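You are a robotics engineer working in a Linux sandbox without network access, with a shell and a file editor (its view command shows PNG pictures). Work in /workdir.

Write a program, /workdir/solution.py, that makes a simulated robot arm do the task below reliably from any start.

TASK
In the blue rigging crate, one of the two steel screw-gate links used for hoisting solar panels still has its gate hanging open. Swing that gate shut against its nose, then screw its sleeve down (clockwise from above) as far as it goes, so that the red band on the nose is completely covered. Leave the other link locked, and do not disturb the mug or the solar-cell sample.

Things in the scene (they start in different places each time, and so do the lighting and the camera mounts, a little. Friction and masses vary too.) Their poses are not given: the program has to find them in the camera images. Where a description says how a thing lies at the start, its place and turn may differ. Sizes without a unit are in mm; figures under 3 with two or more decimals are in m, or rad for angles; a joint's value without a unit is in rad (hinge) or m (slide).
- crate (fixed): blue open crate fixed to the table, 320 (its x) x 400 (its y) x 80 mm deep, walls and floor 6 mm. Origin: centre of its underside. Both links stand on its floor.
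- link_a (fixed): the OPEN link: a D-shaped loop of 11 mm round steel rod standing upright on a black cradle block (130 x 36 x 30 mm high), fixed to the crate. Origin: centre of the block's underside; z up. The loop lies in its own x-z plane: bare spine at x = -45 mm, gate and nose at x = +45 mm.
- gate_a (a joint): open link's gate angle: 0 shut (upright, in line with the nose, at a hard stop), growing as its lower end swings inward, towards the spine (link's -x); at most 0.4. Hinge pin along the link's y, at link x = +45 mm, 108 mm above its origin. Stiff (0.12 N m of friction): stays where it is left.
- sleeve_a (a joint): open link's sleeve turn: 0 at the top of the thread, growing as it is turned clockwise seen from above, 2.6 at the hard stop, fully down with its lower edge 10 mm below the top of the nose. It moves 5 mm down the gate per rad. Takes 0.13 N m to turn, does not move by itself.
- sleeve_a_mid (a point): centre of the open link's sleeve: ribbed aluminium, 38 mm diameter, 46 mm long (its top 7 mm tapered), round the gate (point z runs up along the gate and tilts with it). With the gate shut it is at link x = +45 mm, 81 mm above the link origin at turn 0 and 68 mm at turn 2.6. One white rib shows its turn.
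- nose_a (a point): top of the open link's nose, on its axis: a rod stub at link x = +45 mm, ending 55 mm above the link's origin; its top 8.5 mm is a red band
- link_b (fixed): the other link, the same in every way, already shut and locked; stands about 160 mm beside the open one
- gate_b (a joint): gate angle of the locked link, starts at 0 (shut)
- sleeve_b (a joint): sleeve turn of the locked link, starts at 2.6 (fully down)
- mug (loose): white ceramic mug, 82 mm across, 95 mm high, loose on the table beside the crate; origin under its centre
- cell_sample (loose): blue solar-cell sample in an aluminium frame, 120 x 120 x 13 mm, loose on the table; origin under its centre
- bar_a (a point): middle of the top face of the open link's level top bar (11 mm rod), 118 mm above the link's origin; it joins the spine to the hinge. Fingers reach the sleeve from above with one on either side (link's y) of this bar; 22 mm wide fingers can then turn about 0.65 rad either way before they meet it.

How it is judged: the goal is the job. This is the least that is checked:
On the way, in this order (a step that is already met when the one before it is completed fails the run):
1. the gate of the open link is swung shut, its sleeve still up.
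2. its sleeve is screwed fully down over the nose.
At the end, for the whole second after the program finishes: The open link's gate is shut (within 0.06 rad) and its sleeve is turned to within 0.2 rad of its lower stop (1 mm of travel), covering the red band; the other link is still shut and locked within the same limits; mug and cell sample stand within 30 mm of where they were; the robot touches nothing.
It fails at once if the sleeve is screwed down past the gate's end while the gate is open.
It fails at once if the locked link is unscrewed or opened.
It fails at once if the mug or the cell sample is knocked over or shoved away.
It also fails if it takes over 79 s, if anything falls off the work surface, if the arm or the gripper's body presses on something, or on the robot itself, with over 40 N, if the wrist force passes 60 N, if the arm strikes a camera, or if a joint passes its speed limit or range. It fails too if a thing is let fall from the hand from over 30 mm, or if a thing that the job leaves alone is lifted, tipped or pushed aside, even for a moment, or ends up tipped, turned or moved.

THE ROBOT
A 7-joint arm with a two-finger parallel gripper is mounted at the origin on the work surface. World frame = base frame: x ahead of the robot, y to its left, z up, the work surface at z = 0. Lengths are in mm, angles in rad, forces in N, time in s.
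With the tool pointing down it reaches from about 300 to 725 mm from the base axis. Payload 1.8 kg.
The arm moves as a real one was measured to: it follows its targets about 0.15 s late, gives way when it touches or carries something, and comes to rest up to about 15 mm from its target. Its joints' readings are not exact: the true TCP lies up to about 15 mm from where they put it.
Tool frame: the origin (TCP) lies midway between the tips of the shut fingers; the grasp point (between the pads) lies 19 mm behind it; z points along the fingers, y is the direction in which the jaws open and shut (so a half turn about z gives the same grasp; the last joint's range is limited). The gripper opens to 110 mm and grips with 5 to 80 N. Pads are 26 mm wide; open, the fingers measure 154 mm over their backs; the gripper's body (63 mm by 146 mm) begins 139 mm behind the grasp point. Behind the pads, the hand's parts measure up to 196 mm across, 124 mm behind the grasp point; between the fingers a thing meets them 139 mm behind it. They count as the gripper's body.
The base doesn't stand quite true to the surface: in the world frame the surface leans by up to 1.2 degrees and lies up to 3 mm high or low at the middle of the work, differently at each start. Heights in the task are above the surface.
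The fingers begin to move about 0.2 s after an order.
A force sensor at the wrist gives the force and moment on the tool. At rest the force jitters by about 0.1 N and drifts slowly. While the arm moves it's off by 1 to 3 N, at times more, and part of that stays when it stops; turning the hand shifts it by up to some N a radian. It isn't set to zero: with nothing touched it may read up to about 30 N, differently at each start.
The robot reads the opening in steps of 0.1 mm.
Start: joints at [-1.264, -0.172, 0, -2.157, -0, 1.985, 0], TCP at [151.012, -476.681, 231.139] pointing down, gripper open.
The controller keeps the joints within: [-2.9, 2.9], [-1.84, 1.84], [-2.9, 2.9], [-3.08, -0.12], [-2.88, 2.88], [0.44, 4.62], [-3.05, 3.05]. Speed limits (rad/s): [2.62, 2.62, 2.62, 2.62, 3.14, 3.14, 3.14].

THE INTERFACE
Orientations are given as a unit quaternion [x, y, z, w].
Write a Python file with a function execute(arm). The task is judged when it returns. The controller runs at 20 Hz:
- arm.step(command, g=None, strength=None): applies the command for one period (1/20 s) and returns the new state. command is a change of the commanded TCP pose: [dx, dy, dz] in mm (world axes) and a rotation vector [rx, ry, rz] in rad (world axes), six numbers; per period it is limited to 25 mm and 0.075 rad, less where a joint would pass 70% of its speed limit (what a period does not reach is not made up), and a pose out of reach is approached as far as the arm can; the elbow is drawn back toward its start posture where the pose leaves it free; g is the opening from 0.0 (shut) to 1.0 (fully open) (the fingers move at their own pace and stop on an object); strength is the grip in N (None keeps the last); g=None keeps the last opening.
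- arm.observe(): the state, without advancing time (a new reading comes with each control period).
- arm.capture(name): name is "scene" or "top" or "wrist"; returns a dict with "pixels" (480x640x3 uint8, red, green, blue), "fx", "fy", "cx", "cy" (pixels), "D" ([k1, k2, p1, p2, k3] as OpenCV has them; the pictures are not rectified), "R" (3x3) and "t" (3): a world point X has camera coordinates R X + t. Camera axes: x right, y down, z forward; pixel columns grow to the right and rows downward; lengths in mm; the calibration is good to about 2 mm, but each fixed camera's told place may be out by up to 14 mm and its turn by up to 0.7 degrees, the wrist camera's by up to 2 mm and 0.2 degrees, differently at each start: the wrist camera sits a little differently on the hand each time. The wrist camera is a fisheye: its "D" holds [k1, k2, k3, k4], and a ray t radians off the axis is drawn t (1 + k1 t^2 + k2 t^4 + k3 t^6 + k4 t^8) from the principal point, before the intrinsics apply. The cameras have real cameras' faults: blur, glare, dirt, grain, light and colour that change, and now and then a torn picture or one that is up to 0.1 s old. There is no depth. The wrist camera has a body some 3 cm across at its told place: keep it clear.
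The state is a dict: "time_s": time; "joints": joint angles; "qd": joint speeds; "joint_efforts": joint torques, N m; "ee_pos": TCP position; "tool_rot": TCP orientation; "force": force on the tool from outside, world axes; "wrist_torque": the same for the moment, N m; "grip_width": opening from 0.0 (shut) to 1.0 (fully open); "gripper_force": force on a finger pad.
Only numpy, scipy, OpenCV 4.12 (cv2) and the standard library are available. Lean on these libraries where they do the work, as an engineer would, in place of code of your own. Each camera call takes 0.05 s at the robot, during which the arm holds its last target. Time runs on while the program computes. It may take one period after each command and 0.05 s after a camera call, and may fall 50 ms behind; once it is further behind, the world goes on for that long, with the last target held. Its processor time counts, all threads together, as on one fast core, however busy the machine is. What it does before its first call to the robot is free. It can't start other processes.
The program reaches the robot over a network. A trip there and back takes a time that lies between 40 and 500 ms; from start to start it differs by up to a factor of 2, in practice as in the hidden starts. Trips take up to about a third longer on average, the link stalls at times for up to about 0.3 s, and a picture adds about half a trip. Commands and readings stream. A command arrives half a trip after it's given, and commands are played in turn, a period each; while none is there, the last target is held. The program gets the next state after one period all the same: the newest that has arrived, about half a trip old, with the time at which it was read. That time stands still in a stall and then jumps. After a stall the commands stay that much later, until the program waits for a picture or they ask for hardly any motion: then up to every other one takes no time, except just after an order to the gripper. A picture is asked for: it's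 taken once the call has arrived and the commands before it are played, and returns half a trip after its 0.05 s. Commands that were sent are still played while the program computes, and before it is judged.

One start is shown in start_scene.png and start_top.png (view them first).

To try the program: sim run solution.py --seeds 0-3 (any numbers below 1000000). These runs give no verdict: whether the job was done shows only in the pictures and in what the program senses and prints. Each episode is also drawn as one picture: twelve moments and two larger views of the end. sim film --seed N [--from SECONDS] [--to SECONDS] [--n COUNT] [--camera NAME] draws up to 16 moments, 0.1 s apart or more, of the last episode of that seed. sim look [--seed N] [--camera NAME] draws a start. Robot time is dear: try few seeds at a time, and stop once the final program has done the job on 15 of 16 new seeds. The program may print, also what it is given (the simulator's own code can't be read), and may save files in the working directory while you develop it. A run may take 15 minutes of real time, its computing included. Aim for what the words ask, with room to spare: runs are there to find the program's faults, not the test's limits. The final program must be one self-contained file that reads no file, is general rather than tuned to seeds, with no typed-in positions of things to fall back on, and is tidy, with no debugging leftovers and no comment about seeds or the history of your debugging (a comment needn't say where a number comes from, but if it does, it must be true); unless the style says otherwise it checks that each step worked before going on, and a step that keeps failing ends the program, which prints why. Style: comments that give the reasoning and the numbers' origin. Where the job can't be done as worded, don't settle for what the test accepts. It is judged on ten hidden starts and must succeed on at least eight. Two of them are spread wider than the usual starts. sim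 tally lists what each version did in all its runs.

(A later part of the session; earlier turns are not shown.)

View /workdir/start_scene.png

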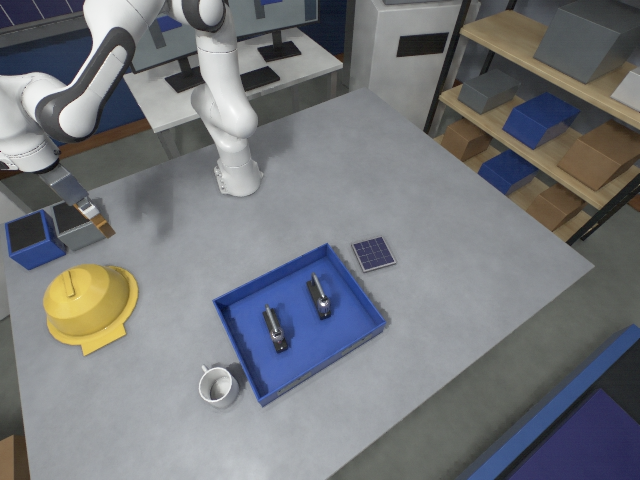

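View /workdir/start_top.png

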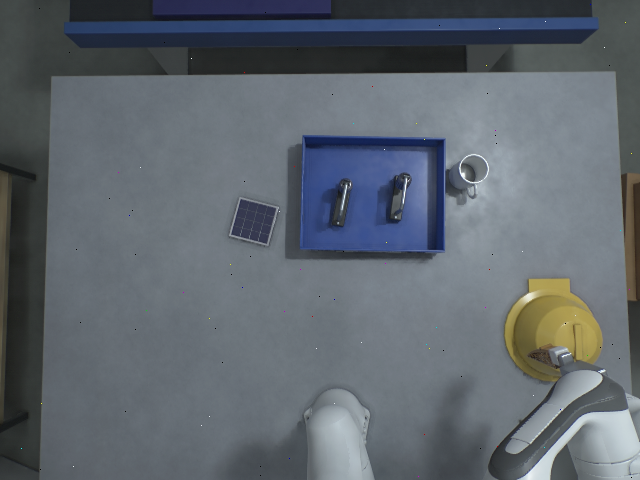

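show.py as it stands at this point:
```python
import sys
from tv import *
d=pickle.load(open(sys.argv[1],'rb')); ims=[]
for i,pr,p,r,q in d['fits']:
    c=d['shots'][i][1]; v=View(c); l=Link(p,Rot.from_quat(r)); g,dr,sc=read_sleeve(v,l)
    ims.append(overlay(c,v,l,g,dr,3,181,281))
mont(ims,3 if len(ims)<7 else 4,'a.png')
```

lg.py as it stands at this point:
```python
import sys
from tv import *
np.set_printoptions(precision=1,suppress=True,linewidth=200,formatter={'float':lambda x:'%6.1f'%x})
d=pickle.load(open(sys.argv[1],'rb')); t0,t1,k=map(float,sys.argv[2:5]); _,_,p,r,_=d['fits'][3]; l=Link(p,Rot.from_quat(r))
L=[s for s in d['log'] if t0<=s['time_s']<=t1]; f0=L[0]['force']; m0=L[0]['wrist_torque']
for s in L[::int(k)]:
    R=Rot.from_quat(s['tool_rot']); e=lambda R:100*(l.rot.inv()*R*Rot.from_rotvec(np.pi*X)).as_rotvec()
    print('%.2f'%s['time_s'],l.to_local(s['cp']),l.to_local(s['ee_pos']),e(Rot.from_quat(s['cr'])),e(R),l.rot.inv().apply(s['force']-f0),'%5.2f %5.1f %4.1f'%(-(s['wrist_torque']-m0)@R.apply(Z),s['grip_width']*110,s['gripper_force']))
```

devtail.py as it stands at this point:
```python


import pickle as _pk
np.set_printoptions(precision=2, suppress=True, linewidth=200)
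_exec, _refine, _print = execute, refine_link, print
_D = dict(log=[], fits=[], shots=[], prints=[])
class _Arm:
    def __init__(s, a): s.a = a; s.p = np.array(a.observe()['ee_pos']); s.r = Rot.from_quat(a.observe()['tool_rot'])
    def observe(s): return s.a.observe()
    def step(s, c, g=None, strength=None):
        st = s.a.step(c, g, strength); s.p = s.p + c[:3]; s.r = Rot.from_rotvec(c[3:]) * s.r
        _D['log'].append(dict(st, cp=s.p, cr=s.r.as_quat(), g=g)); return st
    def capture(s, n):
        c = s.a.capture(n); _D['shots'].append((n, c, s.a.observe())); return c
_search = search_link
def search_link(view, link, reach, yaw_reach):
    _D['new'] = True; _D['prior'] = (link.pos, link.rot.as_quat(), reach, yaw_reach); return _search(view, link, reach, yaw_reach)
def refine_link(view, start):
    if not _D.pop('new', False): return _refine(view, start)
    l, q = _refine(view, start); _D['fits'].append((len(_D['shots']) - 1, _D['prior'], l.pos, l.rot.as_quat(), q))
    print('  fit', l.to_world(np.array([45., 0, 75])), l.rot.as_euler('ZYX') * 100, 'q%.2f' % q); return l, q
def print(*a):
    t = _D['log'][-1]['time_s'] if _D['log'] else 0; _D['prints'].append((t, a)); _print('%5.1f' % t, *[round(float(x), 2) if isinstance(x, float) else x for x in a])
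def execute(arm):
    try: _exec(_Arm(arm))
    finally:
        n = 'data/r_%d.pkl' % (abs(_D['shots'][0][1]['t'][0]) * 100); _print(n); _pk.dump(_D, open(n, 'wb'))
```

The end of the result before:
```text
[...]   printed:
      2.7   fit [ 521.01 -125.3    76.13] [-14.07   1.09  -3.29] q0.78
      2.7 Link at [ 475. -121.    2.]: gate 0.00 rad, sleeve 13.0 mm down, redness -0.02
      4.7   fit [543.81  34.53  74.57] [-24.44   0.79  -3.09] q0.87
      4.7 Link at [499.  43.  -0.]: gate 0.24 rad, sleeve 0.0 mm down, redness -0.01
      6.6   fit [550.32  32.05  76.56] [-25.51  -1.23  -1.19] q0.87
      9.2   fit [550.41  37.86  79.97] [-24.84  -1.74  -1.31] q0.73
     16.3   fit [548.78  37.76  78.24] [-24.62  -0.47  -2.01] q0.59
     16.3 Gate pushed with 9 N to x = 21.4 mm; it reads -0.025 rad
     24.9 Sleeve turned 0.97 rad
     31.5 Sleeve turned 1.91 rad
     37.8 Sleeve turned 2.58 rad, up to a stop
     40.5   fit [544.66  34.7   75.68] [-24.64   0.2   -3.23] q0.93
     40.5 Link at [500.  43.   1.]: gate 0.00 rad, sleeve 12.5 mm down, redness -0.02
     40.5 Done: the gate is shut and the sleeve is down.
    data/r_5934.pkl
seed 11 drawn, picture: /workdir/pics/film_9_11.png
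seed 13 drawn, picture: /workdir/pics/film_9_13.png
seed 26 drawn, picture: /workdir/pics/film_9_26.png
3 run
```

```bash
cd /workdir; python3 show.py data/r_6862.pkl; mv a.png b.png;  python3 show.py data/r_6968.pkl; sed -i "s/d\['fits'\]\[3\]/d['fits'][-2]/" lg.py; python3 lg.py data/r_6968.pkl 25 47 3
```

View /workdir/a.png

View /workdir/b.png

```text
Traceback (most recent call last):
  File "/workdir/show.py", line 3, in <module>
    d=pickle.load(open(sys.argv[1],'rb')); ims=[]
ModuleNotFoundError: No module named 'program'
Traceback (most recent call last):
  File "/workdir/lg.py", line 4, in <module>
    d=pickle.load(open(sys.argv[1],'rb')); t0,t1,k=map(float,sys.argv[2:5]); _,_,p,r,_=d['fits'][-2]; l=Link(p,Rot.from_quat(r))
ModuleNotFoundError: No module named 'program'
```

```text
The path /workdir/a.png does not exist. Please provide a valid path.
```

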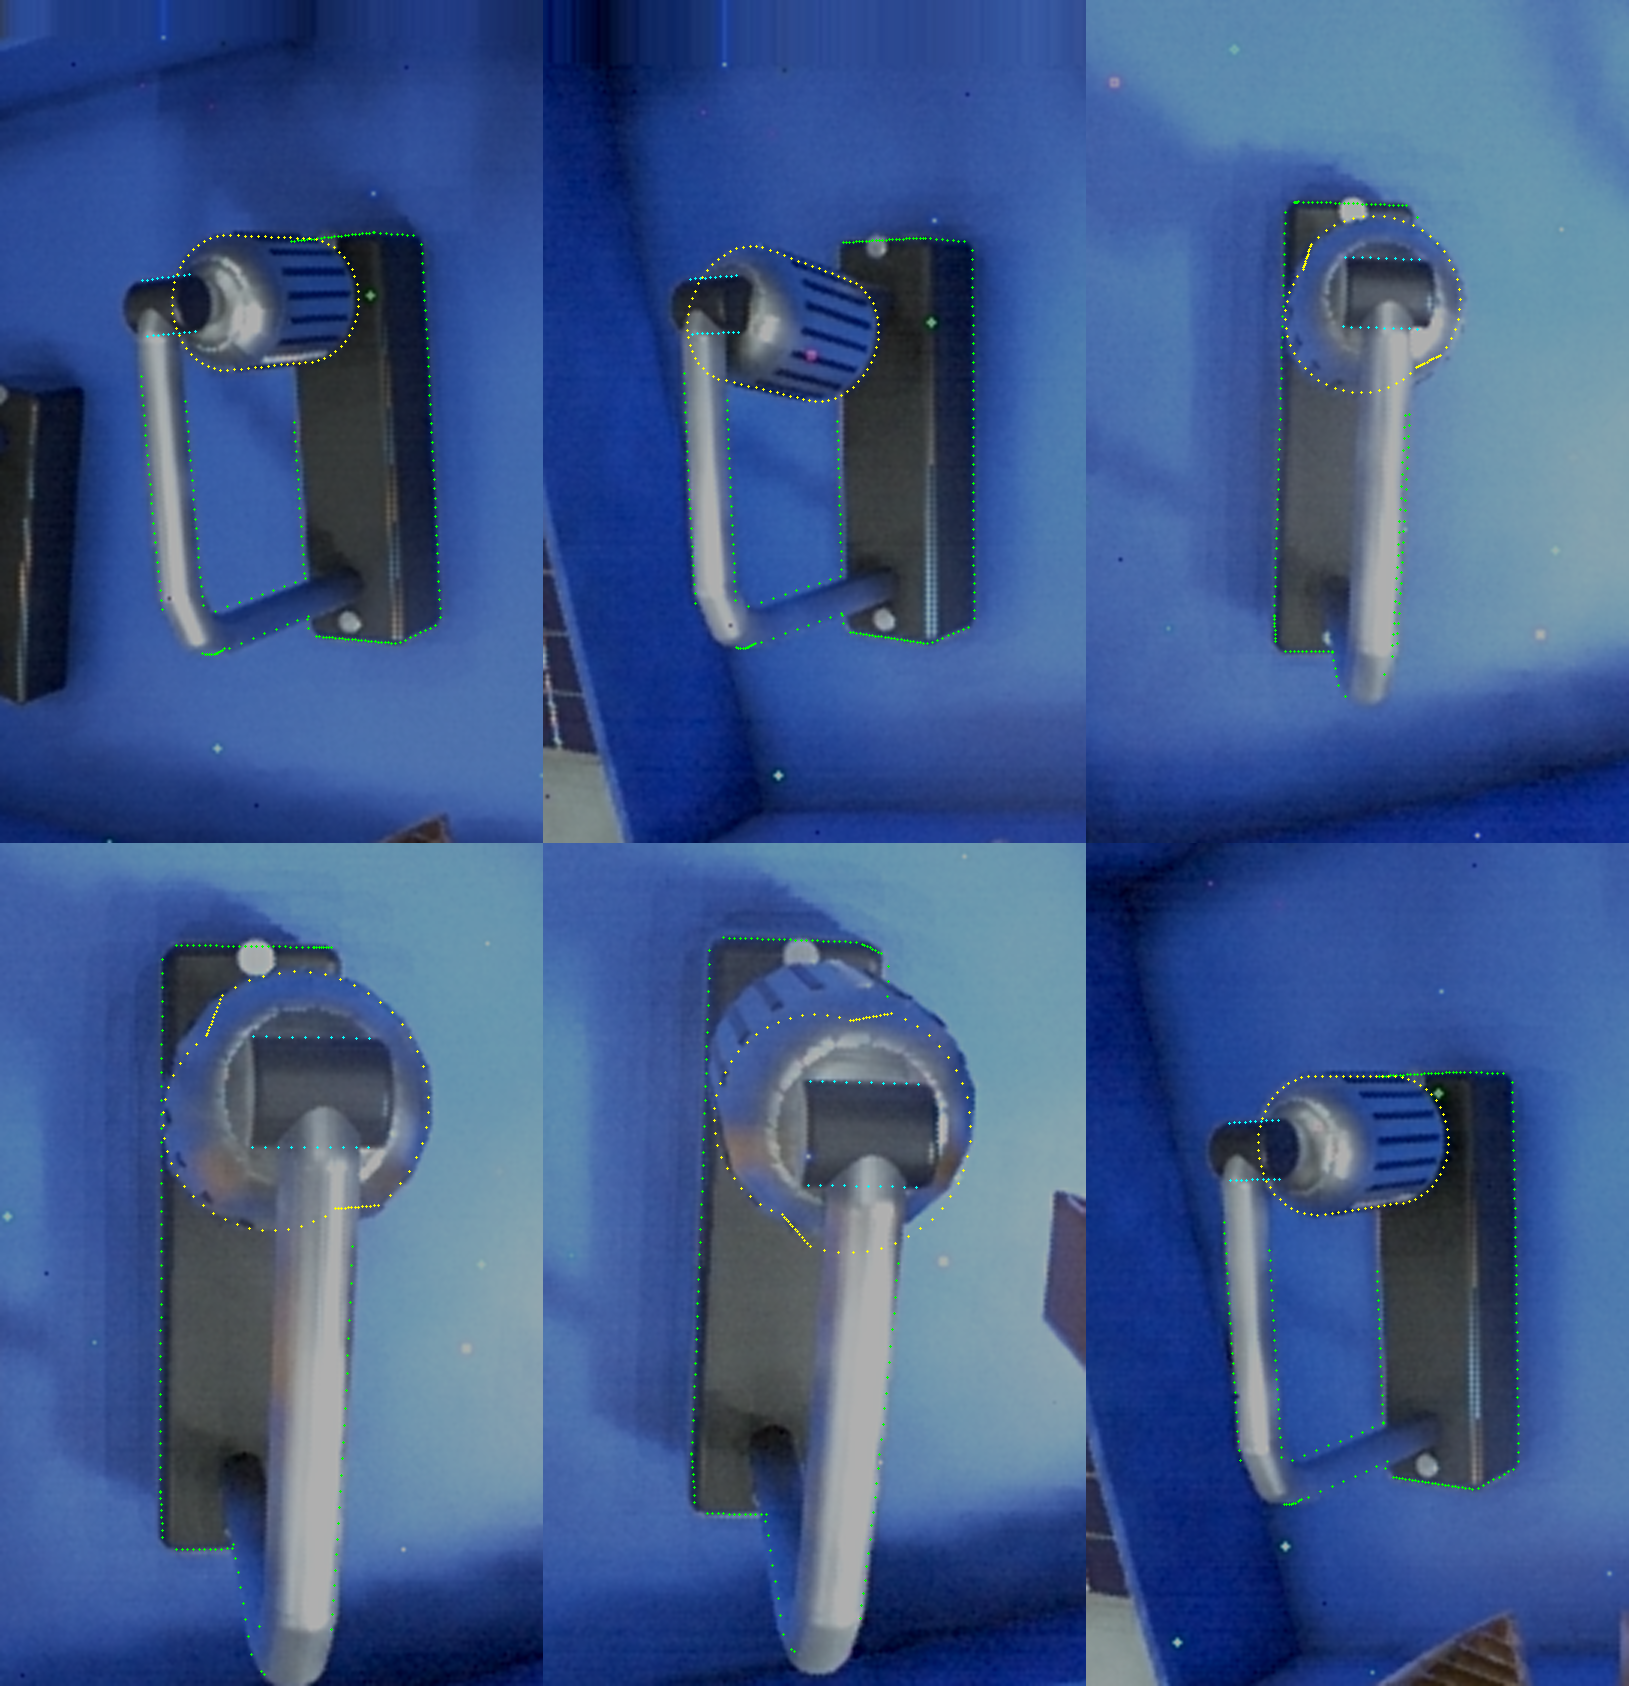

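```bash
cd /workdir; echo "class Failure(Exception): pass" > program.py; sed -i "s/_D\['prints'\].append((t, a))/_D['prints'].append((t, str(a)))/" devtail.py; python3 show.py data/r_6968.pkl; python3 lg.py data/r_6968.pkl 25 47 3
```

View /workdir/a.png

```text
25.03 [  49.4    1.8   61.4] [  45.8    1.3   62.4] [  -0.6   -1.8   50.8] [  -0.0   -2.2   49.0] [   0.0    0.0    0.0]  0.00  52.5  0.0
25.18 [  49.4    1.8   61.4] [  46.2    0.7   62.3] [  -0.6   -1.8   50.8] [  -0.1   -2.3   49.1] [  -1.1   -0.6    1.5]  0.00  35.1 30.0
25.32 [  49.9    1.7   61.5] [  46.2    0.7   62.3] [  -0.6   -1.8   50.8] [  -0.1   -2.3   49.1] [  -1.1   -0.5    1.2] -0.00  35.1 30.0
25.48 [  51.4    1.5   61.9] [  46.3    0.7   62.3] [  -0.6   -1.8   50.8] [  -0.1   -2.3   49.1] [  -1.2   -0.4    1.5] -0.01  35.1 30.0
25.63 [  52.9    1.3   62.3] [  46.2    0.7   62.3] [  -0.6   -1.8   50.8] [  -0.1   -2.3   49.1] [  -1.1   -0.7    1.5] -0.01  35.1 30.0
25.77 [  54.5    1.0   62.6] [  46.2    0.7   62.4] [  -0.6   -1.8   50.8] [  -0.1   -2.3   49.2] [  -1.3   -0.7    1.1] -0.01  35.1 30.0
25.93 [  55.9    0.8   62.9] [  46.3    0.7   62.4] [  -0.6   -1.8   50.8] [  -0.1   -2.3   49.2] [  -2.1   -0.5    0.8] -0.03  35.1 30.0
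26.07 [  57.1    0.6   63.1] [  46.4    0.7   62.5] [  -0.6   -1.8   50.8] [  -0.2   -2.3   49.3] [  -3.3   -0.2    0.7] -0.04  35.1 30.0
26.23 [  57.9    0.5   63.2] [  46.6    0.6   62.5] [  -0.6   -1.8   50.8] [  -0.2   -2.1   49.3] [  -3.9   -0.0    0.5] -0.06  35.1 30.0
26.38 [  58.5    0.5   63.3] [  46.6    0.5   62.5] [  -0.6   -1.8   50.8] [  -0.3   -1.9   49.4] [  -5.0    0.7    0.5] -0.06  35.1 30.0
26.52 [  58.8    0.6   63.0] [  46.7    0.4   62.5] [  -0.5   -1.8   42.5] [  -0.4   -1.8   49.4] [  -5.5    1.1    0.5] -0.08  35.1 30.0
26.68 [  58.9    0.9   62.6] [  46.7    0.4   62.5] [  -0.5   -1.8   34.3] [  -0.5   -1.6   49.4] [  -5.8    0.8    0.5] -0.08  35.1 30.0
26.84 [  58.9    1.2   62.3] [  46.7    0.4   62.5] [  -0.4   -1.8   26.0] [  -0.3   -1.4   49.0] [  -6.4    1.2    0.8]  0.01  35.1 30.0
26.89 [  58.7    1.5   62.0] [  46.7    0.4   62.5] [  -0.3   -1.8   17.8] [  -0.1   -1.3   48.1] [  -6.4    1.4    0.6]  0.13  35.1 30.0
27.13 [  58.7    1.6   61.7] [  46.6    0.4   61.9] [  -0.2   -1.9    9.5] [   0.2   -1.0   38.0] [  -6.8    1.0    1.7]  0.15  35.1 30.0
27.29 [  58.4    2.0   61.7] [  46.5    0.5   61.5] [  -0.2   -1.9    1.3] [   0.2   -0.9   29.6] [  -5.7    1.1    0.5]  0.18  35.1 30.0
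27.42 [  58.3    2.3   61.4] [  46.5    0.5   61.2] [  -0.1   -1.9   -7.0] [   0.2   -0.9   22.8] [  -6.2    0.9    1.6]  0.19  35.1 30.0
27.57 [  58.2    2.6   61.3] [  46.5    0.6   60.7] [  -0.0   -1.9  -15.2] [   0.1   -0.9   14.1] [  -5.5   -0.2    0.6]  0.22  35.1 30.0
27.73 [  58.3    2.7   60.9] [  46.4    0.7   60.3] [   0.1   -1.9  -23.5] [   0.1   -0.9    5.5] [  -6.4    1.1    0.4]  0.26  35.1 30.0
27.86 [  58.2    2.9   60.4] [  46.4    0.7   60.0] [   0.1   -1.9  -31.7] [   0.1   -0.9   -1.4] [  -5.6    0.7    0.2]  0.30  35.1 30.0
28.03 [  58.2    3.2   59.9] [  46.4    0.8   59.5] [   0.2   -1.9  -40.0] [   0.1   -0.9  -11.0] [  -6.1    1.7   -0.5]  0.35  35.1 30.0
28.18 [  58.2    3.6   59.2] [  46.4    0.9   59.1] [   0.3   -1.9  -48.2] [   0.1   -0.8  -18.8] [  -6.2    0.4   -0.9]  0.39  35.1 30.0
28.33 [  57.5    3.8   58.9] [  46.3    0.9   58.7] [   0.3   -1.9  -49.2] [   0.1   -0.8  -27.5] [  -5.6    0.7   -0.6]  0.45  35.1 30.0
28.46 [  55.5    4.0   58.7] [  46.3    1.0   58.3] [   0.3   -1.9  -49.2] [   0.1   -0.8  -34.4] [  -5.8    0.9   -0.1]  0.49  35.1 30.0
28.62 [  53.4    4.2   58.6] [  46.3    1.1   57.9] [   0.3   -1.9  -49.2] [   0.0   -0.8  -42.9] [  -5.5    0.8    0.4]  0.54  35.1 30.0
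28.77 [  51.5    4.5   58.7] [  46.2    1.1   57.7] [   0.3   -1.9  -49.2] [  -0.0   -0.8  -45.9] [  -4.6    0.6   -0.2]  0.56  35.1 30.0
28.93 [  49.9    4.6   58.6] [  46.1    1.2   57.7] [   0.3   -1.9  -49.2] [  -0.0   -0.8  -46.9] [  -3.7    0.1    0.0]  0.58  35.1 30.0
29.08 [  48.5    4.6   58.5] [  46.1    1.2   57.6] [   0.3   -1.9  -49.2] [  -0.0   -0.8  -47.2] [  -3.3   -0.3   -0.3]  0.59  35.1 30.0
29.23 [  47.3    4.4   58.3] [  46.0    1.3   57.6] [   0.3   -1.9  -49.2] [  -0.0   -0.8  -47.5] [  -2.7   -0.8   -0.4]  0.58  35.1 30.0
29.38 [  46.3    4.1   58.0] [  45.9    1.3   57.6] [   0.3   -1.9  -49.2] [  -0.0   -0.8  -47.6] [  -1.9   -0.9   -0.2]  0.59  35.1 30.0
29.53 [  45.8    3.9   57.9] [  45.8    1.4   57.6] [   0.3   -1.9  -49.2] [  -0.0   -0.8  -47.8] [  -1.2   -1.5    0.0]  0.58  35.1 30.0
29.68 [  45.8    3.9   57.9] [  45.7    1.4   57.5] [   0.3   -1.9  -49.2] [  -0.0   -0.8  -47.9] [  -0.7   -1.8    0.5]  0.58  35.1 30.0
29.82 [  45.8    3.9   57.9] [  45.7    1.4   57.5] [   0.3   -1.9  -49.2] [  -0.0   -0.8  -48.0] [  -0.4   -1.7    0.9]  0.59  35.1 30.0
29.98 [  45.8    3.9   57.9] [  45.7    1.4   57.4] [   0.3   -1.9  -49.2] [  -0.1   -0.9  -48.0] [   0.0   -1.0    1.2]  0.53  35.7 11.2
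30.13 [  45.8    3.9   57.9] [  44.3    3.0   57.4] [   0.3   -1.9  -49.2] [  -0.0   -0.8  -48.3] [   0.2    0.1    0.1]  0.45  61.8  0.0
30.29 [  45.8    3.9   57.9] [  43.5    3.8   57.4] [   0.3   -1.9  -47.1] [   0.0   -0.7  -48.4] [  -0.1    0.1    0.0]  0.45  64.0  0.0
30.43 [  45.8    3.9   57.9] [  43.5    3.8   57.3] [   0.2   -1.9  -37.1] [   0.0   -0.7  -48.4] [   0.1    0.1    0.3]  0.46  64.0  0.0
30.57 [  45.8    3.9   57.9] [  43.5    3.9   57.3] [   0.0   -1.9  -21.4] [   0.0   -0.7  -48.5] [  -0.2    0.3    0.4]  0.46  64.0  0.0
30.73 [  45.8    3.9   58.0] [  43.6    3.7   57.3] [  -0.1   -1.9   -2.5] [  -0.2   -0.9  -47.4] [   0.1   -0.2    0.4]  0.43  64.0  0.0
30.88 [  45.8    3.9   58.0] [  43.3    3.8   57.1] [  -0.3   -1.8   16.8] [  -0.4   -1.1  -39.7] [  -0.6    0.0   -0.4]  0.38  64.0  0.0
31.02 [  45.8    3.9   58.0] [  43.6    3.4   56.9] [  -0.5   -1.8   33.9] [  -0.5   -1.1  -26.7] [   0.1   -0.5    0.9]  0.31  64.0  0.0
31.17 [  45.8    3.9   58.0] [  43.7    3.2   56.7] [  -0.6   -1.8   46.1] [  -0.6   -1.0  -10.3] [  -0.3   -0.1    0.2]  0.20  64.0  0.0
31.33 [  45.8    3.9   58.0] [  43.8    3.3   56.8] [  -0.6   -1.8   50.8] [  -0.6   -0.9   10.4] [  -0.3    1.0    0.4]  0.11  64.0  0.0
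31.48 [  45.8    3.9   58.0] [  43.8    3.5   57.0] [  -0.6   -1.8   50.8] [  -0.6   -0.9   27.4] [  -0.1    0.4   -0.2]  0.05  64.0  0.0
31.62 [  45.8    3.9   58.0] [  43.8    3.6   57.2] [  -0.6   -1.8   50.8] [  -0.6   -0.8   39.0] [   0.5   -0.5    0.0]  0.02  64.0  0.0
31.77 [  46.0    3.4   57.8] [  43.8    3.7   57.3] [  -0.5   -1.7   51.5] [  -0.6   -0.8   46.0] [   0.9    0.3    0.1]  0.00  64.0  0.0
31.92 [  46.2    2.7   57.4] [  43.8    3.7   57.2] [  -0.4   -1.5   52.1] [  -0.6   -0.8   48.0] [  -0.1   -0.1    0.2] -0.01  64.0  0.0
32.08 [  46.4    2.0   56.9] [  43.8    3.7   57.3] [  -0.3   -1.4   52.5] [  -0.6   -0.8   48.7] [   0.4   -0.2    0.2]  0.00  64.0  0.0
32.22 [  46.7    1.2   56.5] [  43.8    3.7   57.3] [  -0.2   -1.2   52.7] [  -0.6   -0.8   49.5] [   0.4   -0.4    0.4]  0.00  64.0  0.0
32.35 [  46.9    0.5   56.1] [  43.9    3.6   57.3] [  -0.1   -1.1   52.7] [  -0.6   -0.8   50.2] [   0.3    0.1   -0.1]  0.00  64.0  0.0
32.51 [  47.0   -0.1   55.7] [  44.7    2.6   57.2] [   0.0   -0.9   52.6] [  -0.6   -0.8   50.7] [   0.7    0.2    0.5]  0.00  64.0  0.0
32.68 [  47.0   -0.1   55.7] [  45.6    0.9   56.9] [   0.0   -0.9   52.6] [  -0.8   -0.8   51.2] [   0.1    0.1    0.5] -0.01  64.0  0.0
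32.83 [  47.0   -0.1   55.7] [  46.3   -0.4   56.5] [   0.0   -0.9   52.6] [  -0.9   -0.7   51.3] [   0.3    0.1    0.4] -0.01  64.0  0.0
32.98 [  47.0   -0.1   55.7] [  46.8   -1.6   56.3] [   0.0   -0.9   52.6] [  -1.0   -0.7   51.4] [  -0.0   -0.1    0.4] -0.01  64.0  0.0
33.13 [  47.0   -0.1   55.7] [  47.0   -2.0   56.2] [   0.0   -0.9   52.6] [  -1.0   -0.7   51.5] [   0.1    0.1    0.4] -0.01  64.0  0.0
33.28 [  47.0   -0.1   55.7] [  47.2   -2.1   56.2] [   0.0   -0.9   52.6] [  -1.0   -0.7   51.5] [  -0.0    0.2    0.4] -0.01  64.0  0.0
33.41 [  47.0   -0.1   55.7] [  47.4   -2.3   56.2] [   0.0   -0.9   52.6] [  -1.0   -0.7   51.5] [   0.2   -0.1    0.3] -0.01  64.0  0.0
33.58 [  47.0   -0.1   55.7] [  47.6   -2.7   56.2] [   0.0   -0.9   52.6] [  -1.1   -0.7   51.5] [   0.4   -0.1    0.4] -0.01  64.0  0.0
33.73 [  47.0   -0.1   55.7] [  46.7   -1.4   56.2] [   0.0   -0.9   52.6] [  -0.6   -0.6   51.4] [  -6.5   15.8   -2.2] -0.15  35.3 26.1
33.88 [  47.0   -0.1   55.7] [  45.5    0.2   56.3] [   0.0   -0.9   52.6] [  -0.4   -0.5   51.5] [   0.4    1.9    0.7] -0.02  35.2 30.0
34.03 [  46.9    0.6   55.7] [  45.6    0.1   56.3] [   0.0   -0.9   47.1] [  -0.4   -0.5   51.5] [   0.2    2.2    1.1] -0.03  35.2 30.0
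34.17 [  46.9    1.3   55.4] [  45.5    0.2   56.2] [   0.1   -0.9   38.9] [  -0.4   -0.5   51.5] [   0.2    2.4    0.8] -0.02  35.2 30.0
34.32 [  46.9    2.0   55.2] [  45.5    0.1   56.2] [   0.1   -0.9   30.6] [  -0.4   -0.5   51.5] [  -0.0    2.1    1.2] -0.03  35.2 30.0
34.46 [  46.9    2.7   55.0] [  45.5    0.2   56.2] [   0.1   -0.9   22.4] [  -0.3   -0.4   49.8] [   0.4    2.4    1.3]  0.11  35.2 30.0
34.63 [  46.9    3.5   54.8] [  45.4    0.2   56.0] [   0.2   -0.9   14.1] [  -0.3   -0.5   42.5] [   1.5    2.8   -1.9]  0.13  35.2 30.0
34.78 [  47.2    4.3   53.7] [  45.3    0.3   55.6] [   0.2   -0.9    5.9] [  -0.4   -0.5   34.8] [   1.0    2.2   -1.6]  0.15  35.2 30.0
34.92 [  47.5    5.1   52.5] [  45.2    0.3   55.2] [   0.3   -0.8   -2.4] [  -0.5   -0.6   27.6] [   1.7    2.3   -1.3]  0.16  35.2 30.0
35.08 [  48.0    5.8   51.4] [  45.2    0.5   54.8] [   0.3   -0.8  -10.6] [  -0.5   -0.6   18.4] [   2.0    2.0   -2.1]  0.20  35.2 30.0
35.23 [  48.5    6.5   50.4] [  45.1    0.5   54.3] [   0.3   -0.8  -18.9] [  -0.6   -0.6   10.2] [   0.6    2.0   -0.6]  0.22  35.2 30.0
35.38 [  48.7    7.1   49.7] [  45.1    0.7   53.9] [   0.4   -0.8  -27.1] [  -0.6   -0.7    1.9] [   1.3    1.5   -0.1]  0.27  35.2 30.0
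35.54 [  49.0    7.6   49.1] [  45.1    0.8   53.4] [   0.4   -0.8  -35.4] [  -0.6   -0.7   -6.8] [  -0.1    1.1    1.5]  0.31  35.2 30.0
35.67 [  49.0    7.9   48.9] [  45.1    0.9   53.0] [   0.4   -0.8  -43.6] [  -0.6   -0.7  -14.2] [  -0.2    0.3    1.5]  0.35  35.2 30.0
35.83 [  49.0    8.0   49.1] [  45.1    1.0   52.5] [   0.4   -0.8  -47.4] [  -0.6   -0.7  -22.9] [  -0.2    0.7    2.1]  0.41  35.2 30.0
35.99 [  49.0    8.0   49.1] [  45.0    1.1   52.1] [   0.4   -0.8  -47.4] [  -0.6   -0.7  -31.6] [  -0.2   -0.3    0.7]  0.46  35.2 30.0
36.13 [  49.0    8.0   49.1] [  45.1    1.1   51.7] [   0.4   -0.8  -47.4] [  -0.6   -0.7  -39.3] [  -0.2    0.6    2.0]  0.51  35.2 30.0
36.28 [  49.0    8.0   49.1] [  45.0    1.2   51.5] [   0.4   -0.8  -47.4] [  -0.7   -0.7  -43.5] [  -0.5    0.2    1.6]  0.53  35.2 30.0
36.31 [  49.0    8.0   49.1] [  45.0    1.2   51.5] [   0.4   -0.8  -47.4] [  -0.7   -0.7  -43.8] [  -0.4    0.3    1.8]  0.54  35.2 30.0
36.58 [  49.0    8.0   49.1] [  44.7    0.9   50.3] [   0.4   -0.8  -46.8] [  -0.8   -0.6  -45.5] [  -0.3    0.3   -0.1]  0.43  63.8  0.0
36.73 [  49.0    8.0   49.2] [  44.9    1.0   50.3] [   0.4   -0.8  -39.3] [  -0.8   -0.7  -45.7] [  -0.4    0.1    0.1]  0.43  64.0  0.0
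36.88 [  49.0    8.0   49.4] [  45.0    1.1   50.4] [   0.3   -0.8  -25.2] [  -0.8   -0.7  -45.8] [  -0.1    0.3    0.3]  0.44  64.0  0.0
37.03 [  49.0    8.0   49.6] [  44.9    1.1   50.4] [   0.3   -0.8   -7.1] [  -0.8   -0.7  -45.8] [  -0.5    0.1    0.2]  0.44  64.0  0.0
37.17 [  49.0    8.0   49.8] [  43.8    2.6   50.4] [   0.2   -0.9   12.4] [  -0.7   -0.5  -41.4] [  -0.3    0.2    0.5]  0.40  64.0  0.0
37.33 [  49.0    8.0   50.1] [  42.3    4.5   50.3] [   0.1   -0.9   30.5] [  -0.4   -0.1  -29.8] [  -0.7    0.1    0.3]  0.32  64.0  0.0
37.48 [  49.0    8.0   50.3] [  42.7    4.2   50.3] [   0.0   -0.9   44.6] [  -0.3   -0.0  -13.4] [  -0.1   -1.0   -0.4]  0.22  64.0  0.0
37.63 [  49.0    8.0   50.3] [  43.2    4.1   50.5] [   0.0   -0.9   52.1] [  -0.3   -0.0    6.2] [  -0.3    0.3    0.2]  0.12  64.0  0.0
37.77 [  49.0    8.0   50.4] [  43.3    4.4   50.8] [   0.0   -0.9   52.6] [  -0.2   -0.0   23.1] [  -0.0    0.3   -0.1]  0.06  64.0  0.0
37.92 [  49.0    8.0   50.4] [  43.4    4.6   51.0] [   0.0   -0.9   52.6] [  -0.1   -0.0   37.1] [  -0.4   -0.1    0.4]  0.02  64.0  0.0
38.08 [  49.1    7.7   50.4] [  43.5    4.7   51.2] [   0.0   -0.9   53.0] [  -0.0   -0.0   47.0] [  -0.2   -0.4    0.4]  0.00  64.0  0.0
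38.23 [  49.4    6.8   50.4] [  43.5    4.8   51.2] [   0.0   -0.9   53.4] [   0.0   -0.0   49.7] [   0.2    0.0   -0.1]  0.00  64.0  0.0
38.37 [  49.6    5.9   50.5] [  43.5    4.8   51.2] [   0.0   -0.9   53.4] [   0.0   -0.0   50.4] [   0.1    0.3    0.3] -0.01  64.0  0.0
38.53 [  49.9    4.9   50.5] [  43.6    4.7   51.2] [   0.0   -0.9   53.2] [  -0.0   -0.0   51.0] [   0.4   -0.0    0.1] -0.01  64.0  0.0
38.67 [  50.2    4.0   50.5] [  43.6    4.7   51.2] [   0.0   -0.9   53.0] [   0.0   -0.0   51.5] [   0.2   -0.1    0.3] -0.00  64.0  0.0
38.83 [  50.5    3.1   50.6] [  43.9    4.3   51.2] [   0.0   -0.9   52.7] [  -0.0   -0.0   51.6] [   0.4   -0.1    0.4] -0.00  64.0  0.0
38.96 [  50.6    2.3   50.6] [  44.7    3.3   51.2] [   0.0   -0.9   52.4] [  -0.1   -0.1   51.6] [   0.6    0.1    0.3] -0.01  64.0  0.0
39.12 [  50.7    2.1   50.6] [  45.8    2.0   51.1] [   0.0   -0.9   52.3] [  -0.2   -0.1   51.5] [   0.3    0.0    0.3] -0.00  64.0  0.0
39.27 [  50.7    2.1   50.6] [  46.6    1.0   51.1] [   0.0   -0.9   52.3] [  -0.3   -0.1   51.3] [   0.2   -0.2    0.6] -0.01  64.0  0.0
39.37 [  50.7    2.1   50.6] [  47.0    0.4   51.1] [   0.0   -0.9   52.3] [  -0.3   -0.1   51.2] [  -0.3    0.1   -0.0] -0.01  64.0  0.0
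39.58 [  50.7    2.1   50.6] [  47.7   -0.3   51.0] [   0.0   -0.9   52.3] [  -0.4   -0.2   51.1] [   0.3    0.1    0.2] -0.01  64.0  0.0
39.72 [  50.7    2.1   50.6] [  47.8   -0.4   51.1] [   0.0   -0.9   52.3] [  -0.4   -0.2   51.1] [   0.2    0.1    0.5]  0.00  64.0  0.0
39.88 [  50.7    2.1   50.6] [  47.9   -0.6   51.1] [   0.0   -0.9   52.3] [  -0.4   -0.2   51.0] [   0.1   -0.2    0.4]  0.00  64.0  0.0
40.02 [  50.7    2.1   50.6] [  48.1   -0.8   51.0] [   0.0   -0.9   52.3] [  -0.4   -0.2   51.0] [   0.3    0.1    0.5] -0.01  64.0  0.0
40.17 [  50.7    2.1   50.6] [  48.2   -1.0   51.0] [   0.0   -0.9   52.3] [  -0.4   -0.2   51.0] [   0.2    0.0    0.2] -0.01  64.0  0.0
40.33 [  50.7    2.1   50.6] [  48.3   -1.2   51.0] [   0.0   -0.9   52.3] [  -0.4   -0.2   51.0] [   0.3    0.4    0.3] -0.01  52.5  0.0
40.48 [  50.7    2.1   50.6] [  47.1    1.2   51.1] [   0.0   -0.9   52.3] [  -0.1   -0.2   50.9] [  -1.4    1.2    1.8] -0.03  35.2 30.0
40.63 [  50.4    2.1   50.7] [  47.1    1.3   51.1] [   0.0   -0.9   49.5] [  -0.1   -0.2   51.0] [  -0.8    0.5    1.3] -0.03  35.2 30.0
40.78 [  50.1    2.3   50.6] [  47.1    1.2   51.1] [   0.1   -0.8   41.3] [  -0.1   -0.2   51.0] [  -0.8    0.8    1.3] -0.03  35.2 30.0
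40.93 [  49.7    2.5   50.5] [  47.1    1.3   51.1] [   0.1   -0.8   33.0] [  -0.1   -0.2   51.0] [  -1.1    0.9    1.5] -0.03  35.2 30.0
41.08 [  49.3    2.8   50.5] [  47.1    1.2   51.0] [   0.1   -0.8   24.8] [  -0.1   -0.2   50.0] [  -1.1    1.4    1.7]  0.11  35.2 30.0
41.23 [  48.9    3.2   50.4] [  47.1    1.1   50.9] [   0.2   -0.8   16.5] [  -0.2   -0.2   44.5] [  -0.2    1.1   -0.8]  0.12  35.2 30.0
41.36 [  48.7    3.6   49.7] [  47.0    1.0   50.7] [   0.2   -0.8    8.3] [  -0.3   -0.3   38.3] [   0.1    2.2   -1.9]  0.13  35.2 30.0
41.53 [  48.7    4.3   48.6] [  47.0    0.9   50.2] [   0.2   -0.8    0.0] [  -0.4   -0.3   29.0] [   1.6    2.4   -3.2]  0.17  35.2 30.0
41.68 [  49.0    5.0   47.1] [  46.9    0.9   49.8] [   0.3   -0.8   -8.2] [  -0.5   -0.3   20.8] [   0.1    2.0   -2.4]  0.36  35.2 30.0
41.83 [  49.1    5.6   45.8] [  46.9    0.9   49.8] [   0.3   -0.8  -13.7] [  -0.7   -0.5   13.9] [  -1.0   -0.0   -0.1]  0.79  35.2 30.0
41.98 [  49.1    5.6   45.8] [  46.6    0.9   49.6] [   0.3   -0.8  -13.7] [  -0.7   -0.5    6.4] [  -1.0   -0.1    0.9]  0.84  35.2 30.0
42.11 [  49.1    5.6   45.8] [  46.6    0.9   49.6] [   0.3   -0.8  -13.7] [  -0.8   -0.6   -0.3] [  -0.4   -0.2    1.5]  0.85  35.1 30.0
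42.25 [  49.1    5.6   45.8] [  46.6    0.8   49.5] [   0.3   -0.8  -13.7] [  -0.8   -0.6   -6.3] [   0.2    0.0    1.7]  0.84  35.1 29.9
42.43 [  49.1    5.6   45.8] [  46.8    0.1   48.8] [   0.3   -0.8  -13.7] [  -0.9   -0.6  -10.1] [   0.6    0.3    1.1]  0.19  57.9  0.0
42.58 [  49.1    5.6   45.9] [  46.5   -0.6   47.2] [   0.3   -0.8  -12.9] [  -1.1   -0.5  -11.4] [  -0.0    0.0   -0.0]  0.21  63.8  0.0
42.73 [  49.1    5.6   46.1] [  46.4   -0.6   47.0] [   0.3   -0.8   -2.2] [  -1.1   -0.4  -11.9] [  -0.2    0.4    0.2]  0.22  64.0  0.0
42.85 [  49.1    5.6   46.5] [  46.5   -0.6   47.1] [   0.2   -0.8   16.0] [  -1.1   -0.4  -12.0] [  -0.2    0.1    0.4]  0.22  64.0  0.0
43.03 [  49.1    5.6   46.9] [  46.4   -0.6   47.1] [   0.1   -0.8   35.2] [  -1.1   -0.4  -11.7] [  -0.1    0.1    0.7]  0.19  64.0  0.0
43.17 [  49.1    5.6   47.2] [  45.6    0.4   47.0] [   0.0   -0.9   49.1] [  -1.1   -0.3   -4.8] [  -0.5    0.4    0.0]  0.16  64.0  0.0
43.33 [  49.1    5.6   47.3] [  43.6    2.7   46.9] [   0.0   -0.9   52.3] [  -0.6    0.1   11.2] [   0.1   -0.4   -0.1]  0.09  64.0  0.0
43.48 [  49.1    5.6   47.3] [  43.8    2.5   46.8] [   0.0   -0.9   52.3] [  -0.4    0.3   28.8] [   0.2   -0.7   -0.3]  0.03  64.0  0.0
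43.60 [  49.1    5.6   47.3] [  44.1    2.1   46.8] [   0.0   -0.9   52.3] [  -0.3    0.4   40.1] [   0.1    0.2    0.8]  0.00  64.0  0.0
43.77 [  49.3    5.2   47.8] [  43.9    2.4   46.9] [   0.1   -0.9   53.4] [  -0.1    0.5   48.0] [   0.5   -0.0    0.0] -0.00  64.0  0.0
43.92 [  49.5    4.7   48.4] [  43.7    2.7   46.9] [   0.1   -1.0   53.7] [  -0.1    0.5   49.7] [   0.3    0.1    0.5] -0.00  64.0  0.0
44.08 [  49.8    4.2   48.9] [  43.7    2.7   46.9] [   0.1   -1.1   53.7] [  -0.1    0.5   50.4] [   0.4   -0.1    0.5]  0.01  64.0  0.0
44.23 [  50.0    3.6   49.4] [  43.8    2.8   47.0] [   0.1   -1.2   53.5] [  -0.1    0.4   51.3] [   0.4   -0.3    0.3] -0.00  64.0  0.0
44.38 [  50.3    3.1   49.9] [  44.0    2.8   47.2] [   0.2   -1.3   53.3] [  -0.1    0.4   51.7] [   0.1   -0.2    0.3] -0.00  64.0  0.0
44.53 [  50.4    2.5   50.3] [  44.4    2.6   47.3] [   0.2   -1.4   52.9] [  -0.1    0.4   51.8] [   0.2   -0.2    0.2] -0.01  64.0  0.0
44.68 [  50.4    2.5   50.3] [  44.7    2.4   47.4] [   0.2   -1.4   52.9] [  -0.1    0.4   51.8] [   0.1   -0.1    0.4] -0.01  64.0  0.0
44.82 [  50.4    2.5   50.3] [  45.0    2.2   47.5] [   0.2   -1.4   52.9] [  -0.1    0.3   51.7] [   0.2   -0.2    0.4] -0.01  64.0  0.0
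44.97 [  50.4    2.5   50.3] [  45.4    1.8   47.5] [   0.2   -1.4   52.9] [  -0.1    0.3   51.7] [   0.2   -0.1   -0.2] -0.00  64.0  0.0
45.10 [  50.4    2.5   50.3] [  45.6    1.6   47.5] [   0.2   -1.4   52.9] [  -0.1    0.3   51.6] [   0.3   -0.0    0.1] -0.01  47.1  0.0
45.27 [  50.4    2.5   50.3] [  46.2    0.9   47.5] [   0.2   -1.4   52.9] [  -0.2    0.3   51.6] [  -0.6    0.0    0.5] -0.00  35.3 30.0
45.42 [  50.3    2.6   50.3] [  46.2    0.9   47.5] [   0.2   -1.4   50.2] [  -0.2    0.3   51.6] [  -0.6    0.1    0.5] -0.01  35.3 30.0
45.58 [  50.0    2.7   49.9] [  46.2    0.9   47.5] [   0.3   -1.3   41.9] [  -0.2    0.3   51.6] [  -0.6   -0.1    0.4] -0.01  35.3 30.0
45.72 [  49.7    2.8   49.6] [  46.2    0.9   47.5] [   0.3   -1.3   33.7] [  -0.2    0.3   51.6] [  -0.4    0.0    0.5] -0.00  35.3 30.0
45.88 [  49.4    2.8   49.3] [  46.2    0.8   47.5] [   0.4   -1.3   25.4] [  -0.2    0.3   50.6] [  -0.8    0.2    0.3]  0.20  35.3 30.0
46.03 [  49.1    3.0   48.9] [  46.3    0.8   47.5] [   0.4   -1.3   17.2] [  -0.3    0.2   45.9] [  -1.5    0.5    0.1]  0.56  35.3 30.0
46.17 [  49.1    3.0   48.9] [  46.5    0.8   47.5] [   0.4   -1.3   17.2] [  -0.7   -0.1   39.9] [   0.6    1.7   -0.7]  0.70  35.2 30.0
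46.33 [  49.1    3.0   48.9] [  46.5    0.8   47.5] [   0.4   -1.3   17.2] [  -0.8   -0.2   31.8] [  -2.9   -0.3    0.7]  0.75  35.2 30.0
46.48 [  49.1    3.0   48.9] [  46.6    0.8   47.5] [   0.4   -1.3   17.2] [  -0.9   -0.3   25.4] [  -0.7    1.2    0.7]  0.86  35.1 30.3
46.63 [  49.1    3.0   48.9] [  47.6   -0.2   47.5] [   0.4   -1.3   17.2] [  -1.0   -0.4   21.3] [  -0.2    0.6    0.4]  0.06  57.9  0.0
46.78 [  49.1    3.0   49.6] [  48.8   -1.8   47.5] [   0.4   -1.3   17.1] [  -1.1   -0.5   19.5] [   0.7   -0.1    0.7]  0.06  63.8  0.0
46.92 [  49.1    3.0   59.2] [  48.8   -1.7   47.5] [   0.4   -1.3   15.9] [  -1.1   -0.5   19.1] [   0.2    0.1    0.1]  0.07  64.0  0.0
```

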